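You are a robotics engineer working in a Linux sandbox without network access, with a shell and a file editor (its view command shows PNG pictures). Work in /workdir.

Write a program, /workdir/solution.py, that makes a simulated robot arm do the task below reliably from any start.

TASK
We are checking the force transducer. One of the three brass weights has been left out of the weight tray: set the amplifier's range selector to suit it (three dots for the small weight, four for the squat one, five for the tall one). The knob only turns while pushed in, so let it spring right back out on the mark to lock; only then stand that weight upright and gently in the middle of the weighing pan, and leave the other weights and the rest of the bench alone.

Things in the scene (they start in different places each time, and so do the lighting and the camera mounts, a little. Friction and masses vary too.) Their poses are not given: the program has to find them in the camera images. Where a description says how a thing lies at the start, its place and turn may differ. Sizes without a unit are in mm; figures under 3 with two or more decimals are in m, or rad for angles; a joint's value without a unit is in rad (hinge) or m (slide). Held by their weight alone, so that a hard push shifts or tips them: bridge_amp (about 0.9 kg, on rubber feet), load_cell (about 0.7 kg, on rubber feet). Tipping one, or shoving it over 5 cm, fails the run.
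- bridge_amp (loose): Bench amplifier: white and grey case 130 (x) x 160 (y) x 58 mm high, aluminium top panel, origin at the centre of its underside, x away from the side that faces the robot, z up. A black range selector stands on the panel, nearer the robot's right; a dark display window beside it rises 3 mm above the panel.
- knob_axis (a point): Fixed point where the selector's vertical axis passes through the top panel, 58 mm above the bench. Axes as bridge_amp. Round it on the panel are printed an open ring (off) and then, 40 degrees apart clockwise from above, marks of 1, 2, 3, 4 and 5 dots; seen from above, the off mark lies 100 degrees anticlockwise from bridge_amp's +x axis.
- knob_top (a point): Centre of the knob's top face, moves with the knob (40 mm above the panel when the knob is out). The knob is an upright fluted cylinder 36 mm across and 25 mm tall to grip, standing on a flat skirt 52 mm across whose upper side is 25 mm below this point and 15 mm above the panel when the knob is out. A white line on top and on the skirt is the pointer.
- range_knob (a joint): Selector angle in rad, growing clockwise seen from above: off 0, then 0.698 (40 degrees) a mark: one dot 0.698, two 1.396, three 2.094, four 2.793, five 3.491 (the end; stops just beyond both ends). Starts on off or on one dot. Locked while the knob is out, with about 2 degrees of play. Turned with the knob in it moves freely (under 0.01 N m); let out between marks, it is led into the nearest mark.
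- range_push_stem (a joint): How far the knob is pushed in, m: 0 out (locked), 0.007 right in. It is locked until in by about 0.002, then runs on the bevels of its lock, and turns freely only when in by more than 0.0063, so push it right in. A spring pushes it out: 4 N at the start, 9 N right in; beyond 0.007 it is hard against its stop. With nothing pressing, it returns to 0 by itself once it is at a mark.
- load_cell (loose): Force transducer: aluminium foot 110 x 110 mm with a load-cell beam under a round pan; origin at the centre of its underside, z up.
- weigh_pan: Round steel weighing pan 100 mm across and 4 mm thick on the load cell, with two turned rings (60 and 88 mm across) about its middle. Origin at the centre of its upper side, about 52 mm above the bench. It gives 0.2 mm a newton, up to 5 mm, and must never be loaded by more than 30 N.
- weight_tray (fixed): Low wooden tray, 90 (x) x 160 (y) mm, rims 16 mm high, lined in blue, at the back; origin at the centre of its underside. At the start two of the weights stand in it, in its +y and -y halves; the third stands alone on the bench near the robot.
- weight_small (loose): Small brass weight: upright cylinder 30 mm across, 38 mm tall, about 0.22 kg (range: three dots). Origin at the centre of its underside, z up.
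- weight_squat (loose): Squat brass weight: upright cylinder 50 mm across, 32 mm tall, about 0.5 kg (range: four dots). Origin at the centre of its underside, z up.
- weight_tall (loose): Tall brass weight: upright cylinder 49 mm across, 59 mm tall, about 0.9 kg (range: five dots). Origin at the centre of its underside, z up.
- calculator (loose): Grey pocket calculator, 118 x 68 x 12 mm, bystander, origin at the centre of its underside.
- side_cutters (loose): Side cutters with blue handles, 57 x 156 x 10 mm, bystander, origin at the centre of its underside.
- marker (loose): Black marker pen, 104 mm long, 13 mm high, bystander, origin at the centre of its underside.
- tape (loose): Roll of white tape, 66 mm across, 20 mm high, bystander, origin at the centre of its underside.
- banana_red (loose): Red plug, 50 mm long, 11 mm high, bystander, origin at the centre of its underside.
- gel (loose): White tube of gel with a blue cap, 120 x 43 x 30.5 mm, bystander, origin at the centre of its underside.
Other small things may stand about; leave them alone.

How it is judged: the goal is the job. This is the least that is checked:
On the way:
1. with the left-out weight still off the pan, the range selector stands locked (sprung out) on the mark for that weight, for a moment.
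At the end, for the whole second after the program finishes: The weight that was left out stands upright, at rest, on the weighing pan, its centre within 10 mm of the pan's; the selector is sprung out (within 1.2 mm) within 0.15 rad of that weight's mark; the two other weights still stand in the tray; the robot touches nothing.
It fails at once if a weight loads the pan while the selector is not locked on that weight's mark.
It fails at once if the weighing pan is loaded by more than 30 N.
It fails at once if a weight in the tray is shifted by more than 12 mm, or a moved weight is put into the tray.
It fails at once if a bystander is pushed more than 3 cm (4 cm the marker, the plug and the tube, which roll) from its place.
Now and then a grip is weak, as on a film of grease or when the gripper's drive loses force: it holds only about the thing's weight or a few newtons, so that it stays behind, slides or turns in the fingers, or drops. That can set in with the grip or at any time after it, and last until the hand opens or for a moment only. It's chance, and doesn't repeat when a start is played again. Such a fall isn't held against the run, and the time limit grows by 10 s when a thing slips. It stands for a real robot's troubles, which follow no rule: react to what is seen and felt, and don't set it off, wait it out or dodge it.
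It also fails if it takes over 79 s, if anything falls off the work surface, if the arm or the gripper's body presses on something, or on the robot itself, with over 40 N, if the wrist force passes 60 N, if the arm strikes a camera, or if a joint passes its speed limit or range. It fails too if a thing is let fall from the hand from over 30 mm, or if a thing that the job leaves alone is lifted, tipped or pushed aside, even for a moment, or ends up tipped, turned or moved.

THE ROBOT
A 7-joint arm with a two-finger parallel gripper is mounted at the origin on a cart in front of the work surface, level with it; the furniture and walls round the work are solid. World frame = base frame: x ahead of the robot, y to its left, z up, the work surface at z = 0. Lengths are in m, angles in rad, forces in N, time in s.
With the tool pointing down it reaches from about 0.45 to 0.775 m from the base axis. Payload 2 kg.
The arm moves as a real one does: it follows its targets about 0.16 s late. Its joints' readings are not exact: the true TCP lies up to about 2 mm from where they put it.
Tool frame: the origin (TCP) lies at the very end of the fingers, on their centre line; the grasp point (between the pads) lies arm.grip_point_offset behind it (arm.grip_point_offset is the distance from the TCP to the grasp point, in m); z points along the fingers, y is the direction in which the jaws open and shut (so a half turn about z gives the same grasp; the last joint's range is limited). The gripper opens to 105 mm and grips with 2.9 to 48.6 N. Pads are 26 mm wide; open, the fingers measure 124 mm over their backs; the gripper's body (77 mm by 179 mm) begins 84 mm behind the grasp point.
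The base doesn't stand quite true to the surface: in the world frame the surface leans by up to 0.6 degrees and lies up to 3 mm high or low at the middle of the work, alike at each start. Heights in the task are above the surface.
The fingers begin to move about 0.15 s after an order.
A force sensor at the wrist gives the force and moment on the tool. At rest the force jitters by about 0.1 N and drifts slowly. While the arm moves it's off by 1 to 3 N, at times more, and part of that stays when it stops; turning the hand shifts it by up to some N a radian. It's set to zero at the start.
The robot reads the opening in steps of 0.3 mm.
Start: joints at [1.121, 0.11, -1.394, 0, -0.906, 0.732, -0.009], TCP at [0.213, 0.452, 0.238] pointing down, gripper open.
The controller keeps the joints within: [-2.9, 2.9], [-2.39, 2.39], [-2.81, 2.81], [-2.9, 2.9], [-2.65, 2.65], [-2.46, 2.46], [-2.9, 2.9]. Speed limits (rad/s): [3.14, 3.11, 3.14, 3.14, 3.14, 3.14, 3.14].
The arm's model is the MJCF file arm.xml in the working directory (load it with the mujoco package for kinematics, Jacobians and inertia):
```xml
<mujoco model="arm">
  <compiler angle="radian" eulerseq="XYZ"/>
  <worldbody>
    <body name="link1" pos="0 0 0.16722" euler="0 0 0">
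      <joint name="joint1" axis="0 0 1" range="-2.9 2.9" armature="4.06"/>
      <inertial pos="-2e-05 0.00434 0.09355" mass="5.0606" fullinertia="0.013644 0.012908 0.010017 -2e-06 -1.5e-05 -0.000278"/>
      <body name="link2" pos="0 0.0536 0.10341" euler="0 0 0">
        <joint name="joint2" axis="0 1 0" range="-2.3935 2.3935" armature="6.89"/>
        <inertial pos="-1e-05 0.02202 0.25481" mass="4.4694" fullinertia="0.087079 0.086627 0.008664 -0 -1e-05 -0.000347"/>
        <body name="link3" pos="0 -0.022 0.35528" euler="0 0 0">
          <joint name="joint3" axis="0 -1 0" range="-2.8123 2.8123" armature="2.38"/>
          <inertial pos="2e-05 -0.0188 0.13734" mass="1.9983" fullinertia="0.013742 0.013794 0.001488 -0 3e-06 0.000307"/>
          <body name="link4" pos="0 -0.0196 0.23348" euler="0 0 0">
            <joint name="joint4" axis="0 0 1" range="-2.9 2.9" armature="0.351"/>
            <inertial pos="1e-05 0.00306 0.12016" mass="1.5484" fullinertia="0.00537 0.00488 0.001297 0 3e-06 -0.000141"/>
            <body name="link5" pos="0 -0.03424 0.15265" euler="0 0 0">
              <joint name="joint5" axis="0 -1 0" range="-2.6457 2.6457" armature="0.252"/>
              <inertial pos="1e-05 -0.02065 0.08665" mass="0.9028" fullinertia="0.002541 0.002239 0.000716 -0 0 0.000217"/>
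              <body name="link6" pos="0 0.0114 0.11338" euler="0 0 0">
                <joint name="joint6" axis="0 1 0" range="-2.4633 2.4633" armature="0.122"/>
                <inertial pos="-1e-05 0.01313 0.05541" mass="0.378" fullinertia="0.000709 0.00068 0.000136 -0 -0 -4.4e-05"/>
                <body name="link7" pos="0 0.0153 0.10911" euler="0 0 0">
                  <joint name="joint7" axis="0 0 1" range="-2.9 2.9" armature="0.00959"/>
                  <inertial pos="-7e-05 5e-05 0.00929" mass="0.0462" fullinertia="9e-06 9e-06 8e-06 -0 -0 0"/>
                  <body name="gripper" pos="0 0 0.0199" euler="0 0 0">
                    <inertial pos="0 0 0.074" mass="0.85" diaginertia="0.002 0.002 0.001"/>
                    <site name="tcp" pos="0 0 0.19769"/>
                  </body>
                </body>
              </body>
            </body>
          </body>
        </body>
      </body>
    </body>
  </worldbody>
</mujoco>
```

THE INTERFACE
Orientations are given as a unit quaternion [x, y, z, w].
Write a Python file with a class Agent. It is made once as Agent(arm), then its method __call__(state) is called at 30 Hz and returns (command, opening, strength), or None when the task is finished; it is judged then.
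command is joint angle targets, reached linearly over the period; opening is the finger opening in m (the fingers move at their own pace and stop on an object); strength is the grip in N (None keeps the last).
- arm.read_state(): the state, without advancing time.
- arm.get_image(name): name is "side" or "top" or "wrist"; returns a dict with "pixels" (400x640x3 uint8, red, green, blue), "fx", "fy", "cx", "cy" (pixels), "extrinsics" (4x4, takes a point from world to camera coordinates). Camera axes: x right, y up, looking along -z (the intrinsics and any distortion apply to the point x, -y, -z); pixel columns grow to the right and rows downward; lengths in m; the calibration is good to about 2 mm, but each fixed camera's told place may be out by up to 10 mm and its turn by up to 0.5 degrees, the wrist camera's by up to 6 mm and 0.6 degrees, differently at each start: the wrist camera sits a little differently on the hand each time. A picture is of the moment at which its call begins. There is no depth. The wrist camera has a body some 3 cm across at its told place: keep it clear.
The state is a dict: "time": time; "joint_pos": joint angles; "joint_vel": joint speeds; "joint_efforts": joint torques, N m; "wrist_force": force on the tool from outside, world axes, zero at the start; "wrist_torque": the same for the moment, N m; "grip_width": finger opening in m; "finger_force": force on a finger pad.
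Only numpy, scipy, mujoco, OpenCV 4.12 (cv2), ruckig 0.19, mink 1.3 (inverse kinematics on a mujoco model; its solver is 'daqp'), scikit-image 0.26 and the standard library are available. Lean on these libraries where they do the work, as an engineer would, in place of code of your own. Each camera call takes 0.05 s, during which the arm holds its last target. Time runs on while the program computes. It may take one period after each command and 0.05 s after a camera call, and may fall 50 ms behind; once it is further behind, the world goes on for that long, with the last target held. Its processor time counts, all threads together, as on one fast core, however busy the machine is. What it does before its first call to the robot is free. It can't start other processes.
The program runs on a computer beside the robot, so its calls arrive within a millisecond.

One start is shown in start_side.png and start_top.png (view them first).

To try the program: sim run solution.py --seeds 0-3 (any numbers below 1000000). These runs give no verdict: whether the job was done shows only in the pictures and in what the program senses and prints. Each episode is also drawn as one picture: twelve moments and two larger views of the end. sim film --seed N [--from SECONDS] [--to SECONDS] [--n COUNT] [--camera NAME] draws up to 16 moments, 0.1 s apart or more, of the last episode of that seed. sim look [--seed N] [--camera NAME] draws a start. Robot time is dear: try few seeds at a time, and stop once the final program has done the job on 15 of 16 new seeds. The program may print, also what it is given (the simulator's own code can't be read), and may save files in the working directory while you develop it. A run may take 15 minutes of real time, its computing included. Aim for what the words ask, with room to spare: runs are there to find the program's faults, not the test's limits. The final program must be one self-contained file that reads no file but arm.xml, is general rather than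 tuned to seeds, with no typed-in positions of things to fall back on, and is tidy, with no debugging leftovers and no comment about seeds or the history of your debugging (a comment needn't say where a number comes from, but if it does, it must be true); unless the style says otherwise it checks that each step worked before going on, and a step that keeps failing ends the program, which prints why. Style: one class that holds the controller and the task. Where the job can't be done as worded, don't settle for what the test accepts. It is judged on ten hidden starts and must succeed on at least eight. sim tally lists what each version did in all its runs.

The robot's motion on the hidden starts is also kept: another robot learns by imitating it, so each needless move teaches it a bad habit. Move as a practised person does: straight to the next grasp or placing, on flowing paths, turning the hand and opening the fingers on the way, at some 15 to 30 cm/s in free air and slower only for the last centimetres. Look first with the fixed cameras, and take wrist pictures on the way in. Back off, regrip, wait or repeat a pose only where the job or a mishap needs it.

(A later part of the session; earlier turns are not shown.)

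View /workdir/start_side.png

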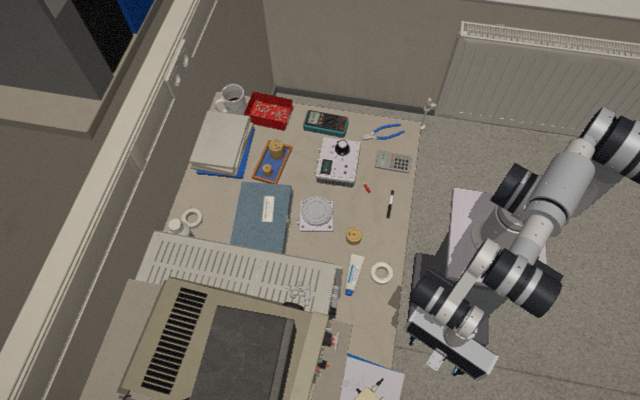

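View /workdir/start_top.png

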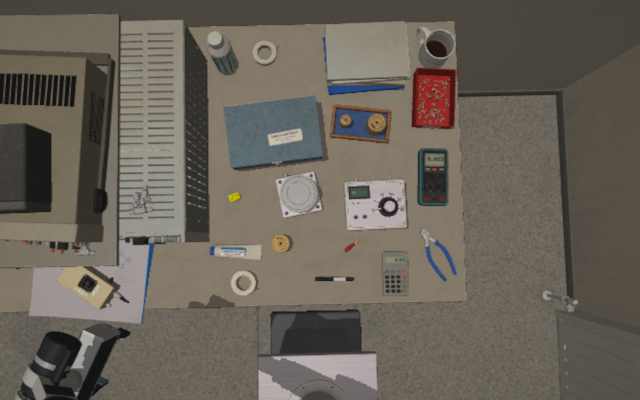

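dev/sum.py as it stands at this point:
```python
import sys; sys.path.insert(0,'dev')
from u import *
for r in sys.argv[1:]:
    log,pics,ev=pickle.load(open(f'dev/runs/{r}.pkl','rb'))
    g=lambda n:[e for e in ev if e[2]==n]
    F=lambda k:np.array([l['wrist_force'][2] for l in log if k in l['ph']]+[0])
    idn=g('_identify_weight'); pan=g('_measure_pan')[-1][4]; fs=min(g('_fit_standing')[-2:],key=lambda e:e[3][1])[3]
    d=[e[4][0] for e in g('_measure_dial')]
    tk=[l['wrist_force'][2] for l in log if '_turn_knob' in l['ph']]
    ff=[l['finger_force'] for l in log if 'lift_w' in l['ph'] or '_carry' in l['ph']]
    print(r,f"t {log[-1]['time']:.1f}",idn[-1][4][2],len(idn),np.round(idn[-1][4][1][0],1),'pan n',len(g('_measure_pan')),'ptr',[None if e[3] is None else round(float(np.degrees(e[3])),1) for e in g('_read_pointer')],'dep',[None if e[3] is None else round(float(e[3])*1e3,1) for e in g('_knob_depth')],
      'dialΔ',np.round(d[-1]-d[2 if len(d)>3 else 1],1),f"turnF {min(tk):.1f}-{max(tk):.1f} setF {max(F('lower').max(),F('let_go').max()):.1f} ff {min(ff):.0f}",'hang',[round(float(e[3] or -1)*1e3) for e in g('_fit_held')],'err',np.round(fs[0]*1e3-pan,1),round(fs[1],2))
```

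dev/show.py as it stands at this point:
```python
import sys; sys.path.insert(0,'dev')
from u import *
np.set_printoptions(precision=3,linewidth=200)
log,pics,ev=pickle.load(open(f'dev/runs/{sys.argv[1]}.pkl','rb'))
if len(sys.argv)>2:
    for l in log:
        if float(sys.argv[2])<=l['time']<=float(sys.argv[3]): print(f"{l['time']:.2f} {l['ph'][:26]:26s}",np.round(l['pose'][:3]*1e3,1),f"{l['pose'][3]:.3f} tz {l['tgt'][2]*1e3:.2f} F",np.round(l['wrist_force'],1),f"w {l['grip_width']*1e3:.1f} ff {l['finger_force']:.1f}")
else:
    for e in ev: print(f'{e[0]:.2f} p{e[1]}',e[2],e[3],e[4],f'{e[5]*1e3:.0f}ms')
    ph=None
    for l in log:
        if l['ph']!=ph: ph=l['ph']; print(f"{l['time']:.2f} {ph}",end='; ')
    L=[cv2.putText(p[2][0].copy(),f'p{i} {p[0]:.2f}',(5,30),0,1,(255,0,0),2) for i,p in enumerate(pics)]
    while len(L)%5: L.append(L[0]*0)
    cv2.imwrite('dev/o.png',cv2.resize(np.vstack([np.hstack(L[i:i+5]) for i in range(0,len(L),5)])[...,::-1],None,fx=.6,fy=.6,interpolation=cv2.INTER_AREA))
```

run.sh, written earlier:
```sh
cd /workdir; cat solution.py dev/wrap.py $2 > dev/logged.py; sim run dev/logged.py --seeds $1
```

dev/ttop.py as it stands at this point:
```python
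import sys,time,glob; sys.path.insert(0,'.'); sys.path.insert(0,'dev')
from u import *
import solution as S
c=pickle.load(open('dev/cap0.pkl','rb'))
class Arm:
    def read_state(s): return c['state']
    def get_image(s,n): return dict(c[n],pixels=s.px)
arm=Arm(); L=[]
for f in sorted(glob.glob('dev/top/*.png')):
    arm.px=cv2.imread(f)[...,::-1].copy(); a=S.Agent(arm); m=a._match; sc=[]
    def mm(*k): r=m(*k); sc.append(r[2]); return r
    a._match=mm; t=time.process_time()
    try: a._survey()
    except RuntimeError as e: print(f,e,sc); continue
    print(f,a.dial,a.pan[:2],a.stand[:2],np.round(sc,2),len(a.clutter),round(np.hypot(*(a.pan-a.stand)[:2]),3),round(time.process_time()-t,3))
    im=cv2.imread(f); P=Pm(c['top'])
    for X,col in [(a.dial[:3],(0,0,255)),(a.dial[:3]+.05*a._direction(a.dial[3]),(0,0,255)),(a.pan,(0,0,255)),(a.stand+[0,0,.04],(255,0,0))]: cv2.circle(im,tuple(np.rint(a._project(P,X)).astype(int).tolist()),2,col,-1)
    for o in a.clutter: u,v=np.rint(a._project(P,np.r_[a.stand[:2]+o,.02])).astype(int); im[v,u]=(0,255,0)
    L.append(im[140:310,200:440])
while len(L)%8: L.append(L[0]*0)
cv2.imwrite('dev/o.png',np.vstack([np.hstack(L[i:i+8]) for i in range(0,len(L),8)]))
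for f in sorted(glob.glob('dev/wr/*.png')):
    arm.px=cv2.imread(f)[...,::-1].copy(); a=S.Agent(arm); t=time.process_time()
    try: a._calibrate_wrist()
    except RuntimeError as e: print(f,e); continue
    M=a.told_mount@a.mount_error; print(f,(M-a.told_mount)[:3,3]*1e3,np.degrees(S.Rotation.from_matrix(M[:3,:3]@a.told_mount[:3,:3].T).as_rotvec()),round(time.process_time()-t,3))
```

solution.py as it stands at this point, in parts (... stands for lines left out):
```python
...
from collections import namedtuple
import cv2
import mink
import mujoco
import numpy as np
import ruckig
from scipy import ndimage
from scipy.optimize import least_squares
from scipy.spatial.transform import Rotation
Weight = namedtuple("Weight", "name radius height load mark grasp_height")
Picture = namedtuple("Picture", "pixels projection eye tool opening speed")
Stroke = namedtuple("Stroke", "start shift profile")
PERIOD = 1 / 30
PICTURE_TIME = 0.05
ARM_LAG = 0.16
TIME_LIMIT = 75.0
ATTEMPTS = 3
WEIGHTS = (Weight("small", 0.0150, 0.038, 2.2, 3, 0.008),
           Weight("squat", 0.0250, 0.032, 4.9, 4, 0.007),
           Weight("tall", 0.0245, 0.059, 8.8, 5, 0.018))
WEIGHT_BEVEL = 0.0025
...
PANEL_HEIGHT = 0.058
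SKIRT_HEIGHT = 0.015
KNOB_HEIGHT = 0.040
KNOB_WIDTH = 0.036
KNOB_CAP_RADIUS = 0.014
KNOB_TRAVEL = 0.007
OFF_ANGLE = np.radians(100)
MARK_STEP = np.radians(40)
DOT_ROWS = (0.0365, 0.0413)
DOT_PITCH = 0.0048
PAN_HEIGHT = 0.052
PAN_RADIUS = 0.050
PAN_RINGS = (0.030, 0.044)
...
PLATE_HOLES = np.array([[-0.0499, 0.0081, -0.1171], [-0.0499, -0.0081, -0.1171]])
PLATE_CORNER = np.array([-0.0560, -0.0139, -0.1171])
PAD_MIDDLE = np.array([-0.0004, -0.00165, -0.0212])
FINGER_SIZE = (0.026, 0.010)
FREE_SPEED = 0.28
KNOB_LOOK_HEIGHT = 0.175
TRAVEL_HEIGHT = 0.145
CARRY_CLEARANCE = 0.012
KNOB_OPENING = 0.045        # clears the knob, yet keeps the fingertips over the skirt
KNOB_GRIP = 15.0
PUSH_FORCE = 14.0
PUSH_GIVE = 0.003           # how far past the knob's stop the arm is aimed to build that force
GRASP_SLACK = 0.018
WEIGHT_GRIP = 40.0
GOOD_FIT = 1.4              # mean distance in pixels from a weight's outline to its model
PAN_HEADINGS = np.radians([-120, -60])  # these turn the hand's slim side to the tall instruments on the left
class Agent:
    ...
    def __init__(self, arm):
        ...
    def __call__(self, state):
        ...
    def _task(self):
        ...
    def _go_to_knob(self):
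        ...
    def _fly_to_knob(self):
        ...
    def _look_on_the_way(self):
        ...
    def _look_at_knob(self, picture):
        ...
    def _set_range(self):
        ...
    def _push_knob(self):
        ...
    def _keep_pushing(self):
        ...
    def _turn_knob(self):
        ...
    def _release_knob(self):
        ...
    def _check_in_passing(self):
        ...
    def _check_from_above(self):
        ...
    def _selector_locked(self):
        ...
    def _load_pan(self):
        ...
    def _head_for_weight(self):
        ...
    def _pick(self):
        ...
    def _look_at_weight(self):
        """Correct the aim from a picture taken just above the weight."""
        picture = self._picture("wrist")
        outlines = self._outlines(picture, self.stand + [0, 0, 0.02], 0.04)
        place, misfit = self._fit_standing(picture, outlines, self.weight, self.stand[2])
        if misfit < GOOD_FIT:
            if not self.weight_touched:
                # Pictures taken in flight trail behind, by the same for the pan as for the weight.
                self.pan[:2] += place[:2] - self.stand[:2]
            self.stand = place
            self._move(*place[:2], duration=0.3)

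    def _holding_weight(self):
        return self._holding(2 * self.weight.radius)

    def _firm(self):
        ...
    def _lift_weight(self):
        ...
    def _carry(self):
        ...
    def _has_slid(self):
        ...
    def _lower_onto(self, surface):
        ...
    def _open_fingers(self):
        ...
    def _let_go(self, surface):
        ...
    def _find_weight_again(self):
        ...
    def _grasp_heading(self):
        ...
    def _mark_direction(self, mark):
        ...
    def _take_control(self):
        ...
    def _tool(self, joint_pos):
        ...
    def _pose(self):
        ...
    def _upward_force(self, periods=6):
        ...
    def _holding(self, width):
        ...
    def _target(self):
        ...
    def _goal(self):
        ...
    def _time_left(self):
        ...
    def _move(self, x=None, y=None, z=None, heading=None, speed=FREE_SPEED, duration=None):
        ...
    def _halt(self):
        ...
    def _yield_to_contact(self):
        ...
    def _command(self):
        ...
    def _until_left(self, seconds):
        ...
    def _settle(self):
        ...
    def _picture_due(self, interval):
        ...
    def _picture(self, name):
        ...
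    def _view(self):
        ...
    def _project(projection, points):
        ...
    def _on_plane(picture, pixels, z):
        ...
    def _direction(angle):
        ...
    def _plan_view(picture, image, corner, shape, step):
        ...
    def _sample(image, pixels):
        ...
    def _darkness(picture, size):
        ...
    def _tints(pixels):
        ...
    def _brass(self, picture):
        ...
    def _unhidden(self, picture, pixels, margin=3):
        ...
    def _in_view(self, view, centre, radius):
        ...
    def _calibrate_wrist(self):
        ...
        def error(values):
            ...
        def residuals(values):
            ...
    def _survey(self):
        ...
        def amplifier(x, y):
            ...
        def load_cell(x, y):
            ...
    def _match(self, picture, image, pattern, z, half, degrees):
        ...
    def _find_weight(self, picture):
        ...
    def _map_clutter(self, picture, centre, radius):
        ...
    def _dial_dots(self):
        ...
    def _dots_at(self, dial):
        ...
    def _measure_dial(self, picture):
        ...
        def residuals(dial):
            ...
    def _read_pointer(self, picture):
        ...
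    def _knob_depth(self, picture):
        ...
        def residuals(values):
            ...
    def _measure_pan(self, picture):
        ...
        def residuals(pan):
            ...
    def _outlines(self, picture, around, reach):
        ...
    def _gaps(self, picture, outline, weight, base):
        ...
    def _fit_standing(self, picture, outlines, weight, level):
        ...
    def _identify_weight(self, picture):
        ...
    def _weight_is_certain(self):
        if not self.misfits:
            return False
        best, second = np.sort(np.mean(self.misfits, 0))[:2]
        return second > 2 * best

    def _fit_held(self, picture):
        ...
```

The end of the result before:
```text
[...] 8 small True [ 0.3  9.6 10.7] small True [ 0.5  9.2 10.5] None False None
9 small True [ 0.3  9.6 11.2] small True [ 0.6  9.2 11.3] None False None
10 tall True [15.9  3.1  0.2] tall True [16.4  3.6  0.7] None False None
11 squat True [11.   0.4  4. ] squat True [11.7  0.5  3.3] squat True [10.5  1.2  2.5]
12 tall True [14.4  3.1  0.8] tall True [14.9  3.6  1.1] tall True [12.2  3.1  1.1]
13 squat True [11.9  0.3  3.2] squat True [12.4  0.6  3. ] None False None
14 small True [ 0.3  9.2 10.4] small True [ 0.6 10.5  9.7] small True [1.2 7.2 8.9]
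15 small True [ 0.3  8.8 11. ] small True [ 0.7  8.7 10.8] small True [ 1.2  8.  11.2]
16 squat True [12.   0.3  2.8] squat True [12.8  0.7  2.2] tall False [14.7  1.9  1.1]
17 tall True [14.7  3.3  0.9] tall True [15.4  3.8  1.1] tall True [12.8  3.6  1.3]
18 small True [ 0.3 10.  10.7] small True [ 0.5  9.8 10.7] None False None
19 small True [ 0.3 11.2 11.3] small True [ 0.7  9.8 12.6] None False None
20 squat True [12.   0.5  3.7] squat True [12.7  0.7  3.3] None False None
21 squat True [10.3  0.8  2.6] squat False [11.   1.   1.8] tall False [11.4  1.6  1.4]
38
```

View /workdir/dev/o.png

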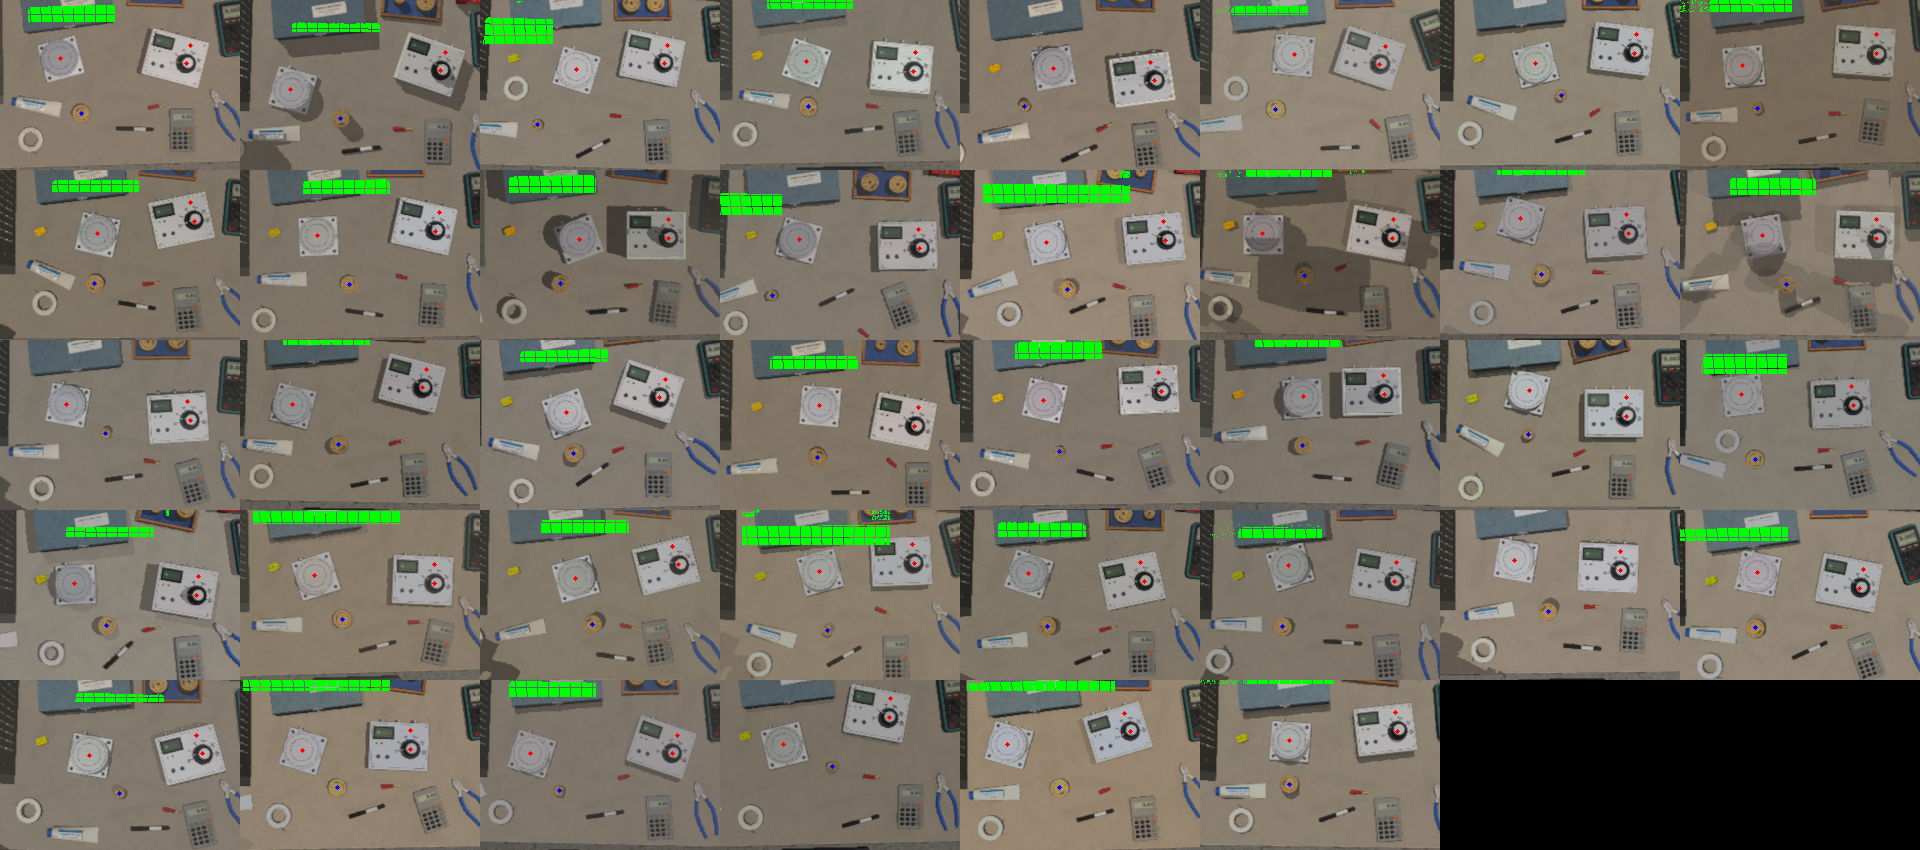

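```bash
cd /workdir; sed -i 's/np.r_\[a.stand\[:2\]+o,.02\]/np.r_[o,.02]/' dev/ttop.py; python - <<'E'
s=open('solution.py').read()
s=s.replace("return second > 2 * best","return second > 2.5 * best")
s=s.replace('''            self._move(*place[:2], duration=0.3)

    def _holding_weight''','''            self._move(*place[:2], duration=0.3)
        elif any(self._fit_standing(picture, outlines, other, self.stand[2])[1] < GOOD_FIT / 2 for other in WEIGHTS):
            raise RuntimeError("from close by, this is not the weight that the range was set for")

    def _holding_weight''')
open('solution.py','w').write(s)
E
cat > dev/inj.py <<'E'

_B2=Agent
class Agent(_B2):
    _t0=None; _done=False
    def __call__(s,st):
        r=super().__call__(st)
        if r is None: return r
        if s._t0 is None and '_carry' in s._log[-1]['ph']:
            s._t0=st['time']; s._dt=[.0,.2,.35,.5][int(abs(s.dial[0])*1e6)%4]; print('inject at',s._t0,'+',s._dt)
        if s._t0 is not None and not s._done and st['time']>=s._t0+s._dt:
            if st['time']>s._t0+s._dt+.25: s._done=True
            return r[0],2*s.weight.radius+.001,r[2]
        return r
E
sh dev/run.sh 19-24 dev/inj.py; python dev/sum.py $(seq 22 27)
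```

```text
seed 19: ran (19.08 s)
  peaks (forces smoothed over 0.04 s; joint_speed as a share of its limit): {'wrist_N': 16.51, 'joint_speed': 0.64}
  printed:
    inject at 10.3 + 0.35
    The weight slipped or is off the middle of the pan; taking it up again.
    Done: the squat weight stands on the pan, with the selector on 4 dots.
    log 25 t 17.7333
seed 20: ran (18.9 s)
  peaks (forces smoothed over 0.04 s; joint_speed as a share of its limit): {'wrist_N': 18.4, 'joint_speed': 0.64}
  printed:
    inject at 10.65 + 0.0
    The weight slipped or is off the middle of the pan; taking it up again.
    Done: the squat weight stands on the pan, with the selector on 4 dots.
    log 23 t 17.55
seed 21: ran (20.07 s)
  peaks (forces smoothed over 0.04 s; joint_speed as a share of its limit): {'wrist_N': 15.62, 'joint_speed': 0.63}
  printed:
    inject at 10.0833 + 0.2
    The weight slipped or is off the middle of the pan; taking it up again.
    Done: the small weight stands on the pan, with the selector on 3 dots.
    log 24 t 18.7167
seed 22: ran (13.93 s)
  peaks (forces smoothed over 0.04 s; joint_speed as a share of its limit): {'wrist_N': 22.64, 'joint_speed': 0.64}
  printed:
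    inject at 10.2667 + 0.5
    Done: the tall weight stands on the pan, with the selector on 5 dots.
    log 22 t 12.5833
seed 23: ran (18.4 s)
  peaks (forces smoothed over 0.04 s; joint_speed as a share of its limit): {'wrist_N': 17.71, 'joint_speed': 0.64}
  printed:
    inject at 9.75 + 0.35
    The weight slipped or is off the middle of the pan; taking it up again.
    Done: the squat weight stands on the pan, with the selector on 4 dots.
    log 27 t 17.05
seed 24: ran (14.33 s)
  peaks (forces smoothed over 0.04 s; joint_speed as a share of its limit): {'wrist_N': 15.29, 'joint_speed': 0.64}
  printed:
    inject at 9.9 + 0.5
    Stopped: the weight is not seen standing upright
    log 26 t 12.9833
seed 19 drawn, picture: /workdir/pics/film_31_19.png
seed 20 drawn, picture: /workdir/pics/film_31_20.png
seed 21 drawn, picture: /workdir/pics/film_31_21.png
seed 22 drawn, picture: /workdir/pics/film_31_22.png
seed 23 drawn, picture: /workdir/pics/film_31_23.png
seed 24 drawn, picture: /workdir/pics/film_31_24.png
6 run
22 t 12.6 tall 2 [15.5  2.8  0.3] pan n 3 ptr [41.6, 41.8, 41.7, 199.5] dep [-0.9] dialΔ [-0.1  0.1  0.2 -0.5] turnF 13.7-20.3 setF 8.8 ff 2 hang [19, 19, 19, 18, 19] err [-0.3 -1.7  0. ] 0.34
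23 t 17.6 squat 3 [13.   0.3  3.1] pan n 4 ptr [38.5, 39.4, 39.7, 157.0] dep [1.8] dialΔ [ 0.2 -0.3 -0.7  1.6] turnF 12.7-18.7 setF 1.8 ff 0 hang [7, 8, 7, -1000, 8, 8, 8, 8, 8] err [0.9 0.6 0. ] 0.52
24 t 18.7 small 3 [ 0.2  9.8 10.8] pan n 5 ptr [38.7, 39.0, 39.2, 119.6] dep [-0.6] dialΔ [-0.  -0.2 -0.5 -0. ] turnF 13.0-15.1 setF 4.4 ff 0 hang [9, 9, 9, 9, -1000, 9, 10, 10, 10, 10, 10] err [ 0.6 -0.1  0. ] 0.47
25 t 17.7 squat 3 [13.5  1.   4.1] pan n 5 ptr [41.8, 41.5, 41.2, 162.9] dep [-2.3] dialΔ [-0.2  0.1 -0.5 -0.4] turnF 12.9-15.7 setF 1.2 ff 0 hang [6, 7, 6, 6, -1000, -1000, 6, 7, 7, 7, 7] err [0.7 0.4 0. ] 0.48
Traceback (most recent call last):
  File "/workdir/dev/sum.py", line 12, in <module>
    'dialΔ',np.round(d[-1]-d[2 if len(d)>3 else 1],1),f"turnF {min(tk):.1f}-{max(tk):.1f} setF {max(F('lower').max(),F('let_go').max()):.1f} ff {min(ff):.0f}",'hang',[round(float(e[3] or -1)*1e3) for e in g('_fit_held')],'err',np.round(fs[0]*1e3-pan,1),round(fs[1],2))
                                                                                                                                                                                                                                            ~~~~~^~~~
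TypeError: unsupported operand type(s) for *: 'NoneType' and 'float'
```

```bash
cd /workdir; python dev/show.py 23 | grep -E "dial|point|depth"; python dev/show.py 23 6.6 7.6; python dev/show.py 22 10.6 11.7; python dev/show.py 26 | tail -12; python dev/show.py 26 10.3 11.2;  python dev/show.py 26 >/dev/null
```

View /workdir/dev/o.png

```text
3.05 p5 _measure_dial True (array([ 547.296, -211.35 ,   61.026,  -32.4  ]), [9]) 24ms
3.05 p5 _read_pointer 0.6720380961898889  4ms
3.37 p6 _measure_dial True (array([ 547.255, -210.985,   62.184,  -31.943]), [9, 14]) 16ms
3.37 p6 _read_pointer 0.6868558550257945  4ms
3.68 p7 _measure_dial True (array([ 547.277, -210.978,   62.197,  -32.034]), [9, 14, 12]) 12ms
3.68 p7 _read_pointer 0.6921026042674601  4ms
7.83 p8 _measure_dial True (array([ 547.516, -211.24 ,   61.478,  -30.389]), [14, 12, 15]) 16ms
7.83 p8 _read_pointer 2.7409255095487888  0ms
7.83 p8 _knob_depth 0.0017558348239571572  8ms
6.60 _set_range/_turn_knob      [ 548.  -211.5   68.4] -0.194 tz 65.38 F [ 5.  -1.6 13.5] w 35.6 ff 17.5
6.63 _set_range/_turn_knob      [ 548.  -211.5   68.4] -0.258 tz 65.38 F [ 4.5 -1.4 13.7] w 35.6 ff 17.5
6.67 _set_range/_turn_knob      [ 548.  -211.5   68.4] -0.320 tz 65.36 F [ 4.7 -2.4 13.5] w 35.6 ff 17.8
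6.70 _set_range/_turn_knob      [ 548.  -211.5   68.4] -0.378 tz 65.36 F [ 4.1 -2.6 13.8] w 35.6 ff 17.8
6.73 _set_range/_turn_knob      [ 548.  -211.5   68.4] -0.432 tz 65.34 F [ 4.4 -3.3 13. ] w 35.6 ff 17.8
6.77 _set_range/_turn_knob      [ 548.  -211.5   68.4] -0.482 tz 65.33 F [ 4.3 -3.9 13.7] w 35.6 ff 17.8
6.80 _set_range/_turn_knob      [ 548.  -211.5   68.4] -0.526 tz 65.32 F [ 4.9 -4.8 13.4] w 35.6 ff 17.8
6.83 _set_range/_turn_knob      [ 548.  -211.5   68.4] -0.565 tz 65.32 F [ 4.4 -4.8 15. ] w 35.6 ff 18.2
6.87 _set_range/_turn_knob      [ 548.  -211.5   68.3] -0.597 tz 65.32 F [ 4.2 -5.3 17.8] w 35.6 ff 18.9
6.90 _set_range/_turn_knob      [ 548.1 -211.6   68.3] -0.624 tz 65.32 F [ 3.5 -5.1 18.1] w 35.6 ff 19.2
6.93 _set_range/_turn_knob      [ 548.1 -211.6   68.4] -0.645 tz 65.32 F [ 3.3 -5.6 18. ] w 35.6 ff 19.1
6.97 _set_range/_turn_knob      [ 548.1 -211.6   68.3] -0.661 tz 65.32 F [ 3.1 -6.  18.2] w 35.6 ff 19.1
7.00 _set_range/_turn_knob      [ 548.1 -211.6   68.4] -0.673 tz 65.32 F [ 3.4 -5.7 18.7] w 35.6 ff 19.1
7.03 _set_range/_turn_knob      [ 548.1 -211.6   68.4] -0.682 tz 65.32 F [ 3.2 -5.8 18.4] w 35.6 ff 19.1
7.07 _set_range/_release_knob   [ 548.  -211.6   68.3] -0.688 tz 65.35 F [ 3.4 -5.9 18.1] w 35.6 ff 19.1
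7.10 _set_range/_release_knob   [ 548.  -211.6   68.3] -0.693 tz 65.56 F [ 3.3 -6.  18. ] w 35.6 ff 19.1
7.13 _set_range/_release_knob   [ 548.  -211.6   68.3] -0.696 tz 66.15 F [ 3.3 -6.  18.2] w 35.6 ff 19.1
7.17 _set_range/_release_knob   [ 548.  -211.6   68.3] -0.698 tz 67.30 F [ 3.5 -5.9 18.2] w 35.6 ff 19.1
7.20 _set_range/_release_knob   [ 548.  -211.6   68.3] -0.699 tz 69.18 F [ 3.5 -6.  18.1] w 35.6 ff 19.1
7.23 _set_range/_release_knob   [ 548.1 -211.5   68.3] -0.700 tz 71.94 F [ 5.8 -4.3 16.8] w 36.3 ff 8.6
7.27 _set_range/_release_knob   [ 548.4 -211.6   68.3] -0.701 tz 75.60 F [ 7.2 -3.9 14.6] w 39.4 ff 7.3
7.30 _set_range/_release_knob   [ 548.6 -211.6   68.3] -0.702 tz 80.13 F [ 8.4 -4.  12.5] w 42.2 ff 6.1
7.33 _set_range/_release_knob   [ 548.5 -211.7   68.3] -0.702 tz 85.43 F [ 8.4 -4.6 10.9] w 43.6 ff 5.4
7.37 _set_range/_release_knob   [ 548.5 -211.6   68.3] -0.702 tz 91.33 F [ 9.1 -4.3  9.4] w 44.3 ff 4.7
7.40 _set_range/_release_knob   [ 548.5 -211.6   68.7] -0.702 tz 97.61 F [ 9.2 -4.4  6.7] w 44.6 ff 3.7
7.43 _set_range/_release_knob   [ 548.4 -211.6   70.4] -0.702 tz 104.11 F [10.2 -5.4  5.1] w 44.6 ff 3.0
7.47 _set_range/_release_knob   [ 548.3 -211.6   73.3] -0.702 tz 110.66 F [10.4 -5.9  3.2] w 45.0 ff 1.9
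7.50 _set_range/_release_knob   [ 547.5 -211.3   77.2] -0.703 tz 117.03 F [ 8.  -6.4 -0.1] w 45.0 ff 0.0
7.53 _set_range/_release_knob   [ 545.6 -210.5   82. ] -0.703 tz 123.06 F [ 7.5 -6.2 -1.1] w 45.0 ff 0.0
7.57 _set_range/_check_in_passi [ 544.6 -210.2   87.8] -0.703 tz 128.58 F [ 7.  -6.6 -1.4] w 45.0 ff 0.0
7.60 _set_range/_check_in_passi [ 544.7 -210.2   94.4] -0.703 tz 133.37 F [ 7.7 -6.2 -1.2] w 45.0 ff 0.0
10.62 _load_pan/_carry           [443.2  22.2  85.4] -1.223 tz 85.10 F [-0.4  2.  -8.2] w 48.4 ff 40.0
10.65 _load_pan/_carry           [446.4  23.8  86.6] -1.223 tz 85.10 F [ 0.7  2.5 -8.3] w 48.4 ff 40.0
10.68 _load_pan/_carry           [450.1  25.7  87.3] -1.223 tz 85.10 F [ 1.3  3.2 -8.6] w 48.4 ff 40.0
10.77 _load_pan/_carry           [461.4  31.3  87.7] -1.222 tz 85.10 F [ 1.5  3.  -8.6] w 48.4 ff 40.0
10.80 _load_pan/_carry           [466.3  33.5  87.6] -1.222 tz 85.10 F [ 0.9  2.  -8.1] w 48.4 ff 40.0
10.83 _load_pan/_carry           [471.3  36.   87.6] -1.222 tz 85.10 F [-0.5  2.9 -9.1] w 48.4 ff 40.0
10.87 _load_pan/_carry           [477.3  38.9  87.7] -1.223 tz 85.10 F [-0.6  3.  -9.1] w 48.4 ff 40.0
10.90 _load_pan/_carry           [484.2  42.   87.7] -1.222 tz 85.10 F [-0.5  2.8 -8.7] w 48.4 ff 40.0
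10.93 _load_pan/_carry           [491.8  45.3  87.8] -1.222 tz 85.10 F [ 1.6  2.4 -9.1] w 48.8 ff 4.4
11.02 _load_pan/_carry           [509.6  52.9  88.7] -1.221 tz 85.10 F [-2.7  0.9  5.9] w 49.8 ff 3.4
11.05 _load_pan/_carry           [514.5  55.3  89.1] -1.221 tz 85.10 F [-1.5  2.   3.1] w 49.8 ff 2.3
11.08 _load_pan/_carry           [520.6  58.   89.4] -1.222 tz 85.10 F [-6.8 -0.4  2.4] w 50.2 ff 3.4
11.12 _load_pan/_carry           [526.7  60.9  89.4] -1.222 tz 85.10 F [ 0.   3.2 -1.7] w 50.2 ff 1.6
11.15 _load_pan/_lower_onto      [533.4  63.8  89.3] -1.222 tz 85.07 F [ 2.   4.  -0.5] w 50.2 ff 0.5
11.18 _load_pan/_lower_onto      [539.9  66.5  89.2] -1.221 tz 84.85 F [ 1.2  3.3 -0.6] w 50.2 ff 0.4
11.22 _load_pan/_lower_onto      [545.4  69.   89.1] -1.221 tz 84.28 F [2.  3.2 0.2] w 50.2 ff 0.4
11.25 _load_pan/_lower_onto      [549.6  71.   89. ] -1.221 tz 83.41 F [0.8 2.3 1.2] w 49.5 ff 0.9
11.28 _load_pan/_lower_onto      [553.2  72.6  88.9] -1.221 tz 82.42 F [1.2 2.5 1.2] w 48.4 ff 40.0
11.32 _load_pan/_lower_onto      [555.8  73.9  88.7] -1.221 tz 81.42 F [0.4 2.7 2.5] w 48.4 ff 40.0
11.35 _load_pan/_let_go/_open_fi [557.8  74.8  88.3] -1.221 tz 85.29 F [-0.1  2.5  4.8] w 48.4 ff 40.0
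11.38 _load_pan/_let_go/_open_fi [559.2  75.4  87.7] -1.221 tz 85.29 F [-0.1  2.4  7.1] w 48.4 ff 40.0
11.42 _load_pan/_let_go/_open_fi [560.   75.8  87.2] -1.221 tz 85.29 F [-0.6  1.9  8.7] w 48.4 ff 40.0
11.45 _load_pan/_let_go/_open_fi [560.3  75.9  87.1] -1.221 tz 85.29 F [-1.5  1.2  8.8] w 48.4 ff 40.0
11.48 _load_pan/_let_go/_open_fi [560.5  76.   87.3] -1.222 tz 85.29 F [-1.4  1.7  8. ] w 48.4 ff 40.0
11.52 _load_pan/_let_go/_open_fi [560.9  76.1  87.7] -1.222 tz 85.29 F [-0.8  2.4  2.5] w 49.1 ff 0.9
11.55 _load_pan/_let_go/_settle  [561.6  76.3  87.9] -1.222 tz 85.32 F [ 1.5  2.9 -0.3] w 52.2 ff 0.0
11.58 _load_pan/_let_go/_settle  [562.   76.4  87.9] -1.222 tz 85.54 F [ 2.   3.  -0.1] w 56.7 ff 0.0
11.62 _load_pan/_let_go/_settle  [562.2  76.5  87.7] -1.222 tz 86.12 F [1.8 3.2 0.2] w 61.6 ff 0.0
11.65 _load_pan/_let_go/_settle  [562.2  76.5  87.5] -1.222 tz 87.27 F [1.9 2.9 0.1] w 64.4 ff 0.0
11.68 _load_pan/_let_go/_settle  [562.1  76.5  87.1] -1.222 tz 89.15 F [1.8 2.8 0.1] w 65.7 ff 0.0
9.82 p13 _fit_held 0.018698835685459148  20ms
10.07 p14 _fit_held 0.018194511787737358  31ms
10.32 p15 _fit_held 0.018456644035168463  20ms
10.57 p16 _fit_held 0.01855511298929071  20ms
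10.82 p17 _fit_held None  16ms
11.97 p18 _measure_pan True [594.43  100.485  54.682] 44ms
11.97 p18 _fit_standing (None, inf)  0ms
11.97 p18 _fit_standing (None, inf)  0ms
12.98 p19 _measure_pan True [594.367 100.44   54.591] 24ms
12.98 p19 _fit_standing (None, inf)  0ms
12.98 p19 _fit_standing (None, inf)  0ms
0.00 _go_to_knob/_fly_to_knob; 3.02 _set_range/_push_knob; 4.62 _set_range/_turn_knob; 6.62 _set_range/_release_knob; 7.12 _set_range/_check_in_passing; 7.22 _load_pan/_pick/_until_left; 8.03 _load_pan/_pick; 9.40 _load_pan/_lift_weight; 9.90 _load_pan/_carry; 10.90 _load_pan/_lower_onto; 10.93 _load_pan/_let_go/_settle; 11.97 _load_pan/_find_weight_again/_settle; 12.98 ; 10.32 _load_pan/_carry           [461.7  49.9  87.1] -1.310 tz 84.67 F [ 3.3  0.9 -8.6] w 48.4 ff 40.0
10.40 _load_pan/_carry           [473.3  54.5  87.5] -1.309 tz 84.67 F [  4.4   1.1 -10. ] w 48.4 ff 40.0
10.43 _load_pan/_carry           [478.4  56.4  87.4] -1.309 tz 84.67 F [  3.6   0.4 -10.2] w 48.4 ff 40.0
10.47 _load_pan/_carry           [483.6  58.5  87.4] -1.309 tz 84.67 F [  2.7   0.4 -10. ] w 48.4 ff 40.0
10.50 _load_pan/_carry           [489.6  60.9  87.4] -1.309 tz 84.67 F [ 3.3 -0.1 -8.7] w 48.4 ff 40.0
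10.53 _load_pan/_carry           [496.8  63.6  87.5] -1.309 tz 84.67 F [ 3.6 -0.2 -9.5] w 48.4 ff 40.0
10.57 _load_pan/_carry           [504.6  66.4  87.5] -1.309 tz 84.67 F [ 4.2  0.3 -8.8] w 48.8 ff 5.4
10.65 _load_pan/_carry           [524.2  73.2  88.7] -1.309 tz 84.67 F [5.1 1.7 0.6] w 49.8 ff 0.0
10.68 _load_pan/_carry           [530.4  75.4  89.1] -1.309 tz 84.67 F [ 4.   1.  -0.3] w 49.8 ff 0.0
10.72 _load_pan/_carry           [536.3  77.8  89.4] -1.309 tz 84.67 F [ 3.1  1.1 -0.2] w 49.8 ff 0.0
10.75 _load_pan/_carry           [543.2  80.4  89.7] -1.309 tz 84.67 F [4.3 1.3 0.5] w 49.8 ff 0.0
10.78 _load_pan/_carry           [550.6  83.1  89.8] -1.309 tz 84.67 F [ 5.2  0.6 -0.4] w 49.8 ff 0.0
10.82 _load_pan/_carry           [557.9  85.8  89.9] -1.309 tz 84.67 F [ 5.7  1.1 -0.1] w 49.8 ff 0.0
10.90 _load_pan/_lower_onto      [573.3  91.6  89.4] -1.308 tz 84.64 F [ 5.6  1.4 -0.2] w 48.1 ff 0.0
10.93 _load_pan/_let_go/_settle  [577.6  93.2  89.2] -1.308 tz 86.25 F [5.6 1.3 0.1] w 43.9 ff 0.0
10.97 _load_pan/_let_go/_settle  [581.1  94.7  89.1] -1.308 tz 86.47 F [ 5.   1.3 -0.2] w 40.5 ff 0.0
11.00 _load_pan/_let_go/_settle  [584.4  96.   89. ] -1.308 tz 87.06 F [ 5.2  1.6 -0.4] w 38.8 ff 0.0
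11.03 _load_pan/_let_go/_settle  [587.3  97.1  89.2] -1.308 tz 88.20 F [4.6 1.9 0. ] w 37.7 ff 0.0
11.07 _load_pan/_let_go/_settle  [589.4  97.9  89.4] -1.308 tz 90.09 F [ 4.7  1.3 -0. ] w 37.4 ff 0.0
11.10 _load_pan/_let_go/_settle  [590.8  98.4  89.6] -1.308 tz 92.85 F [4.7 1.2 0.2] w 38.1 ff 0.0
11.13 _load_pan/_let_go/_settle  [591.5  98.7  89.8] -1.308 tz 96.49 F [ 4.9  1.  -0.1] w 41.2 ff 0.0
11.17 _load_pan/_let_go/_settle  [591.8  98.8  90.3] -1.309 tz 101.04 F [ 4.5  1.  -0.2] w 45.7 ff 0.0
11.20 _load_pan/_let_go/_settle  [591.9  98.9  91.2] -1.309 tz 106.36 F [ 4.2  1.1 -0.2] w 50.5 ff 0.0
```

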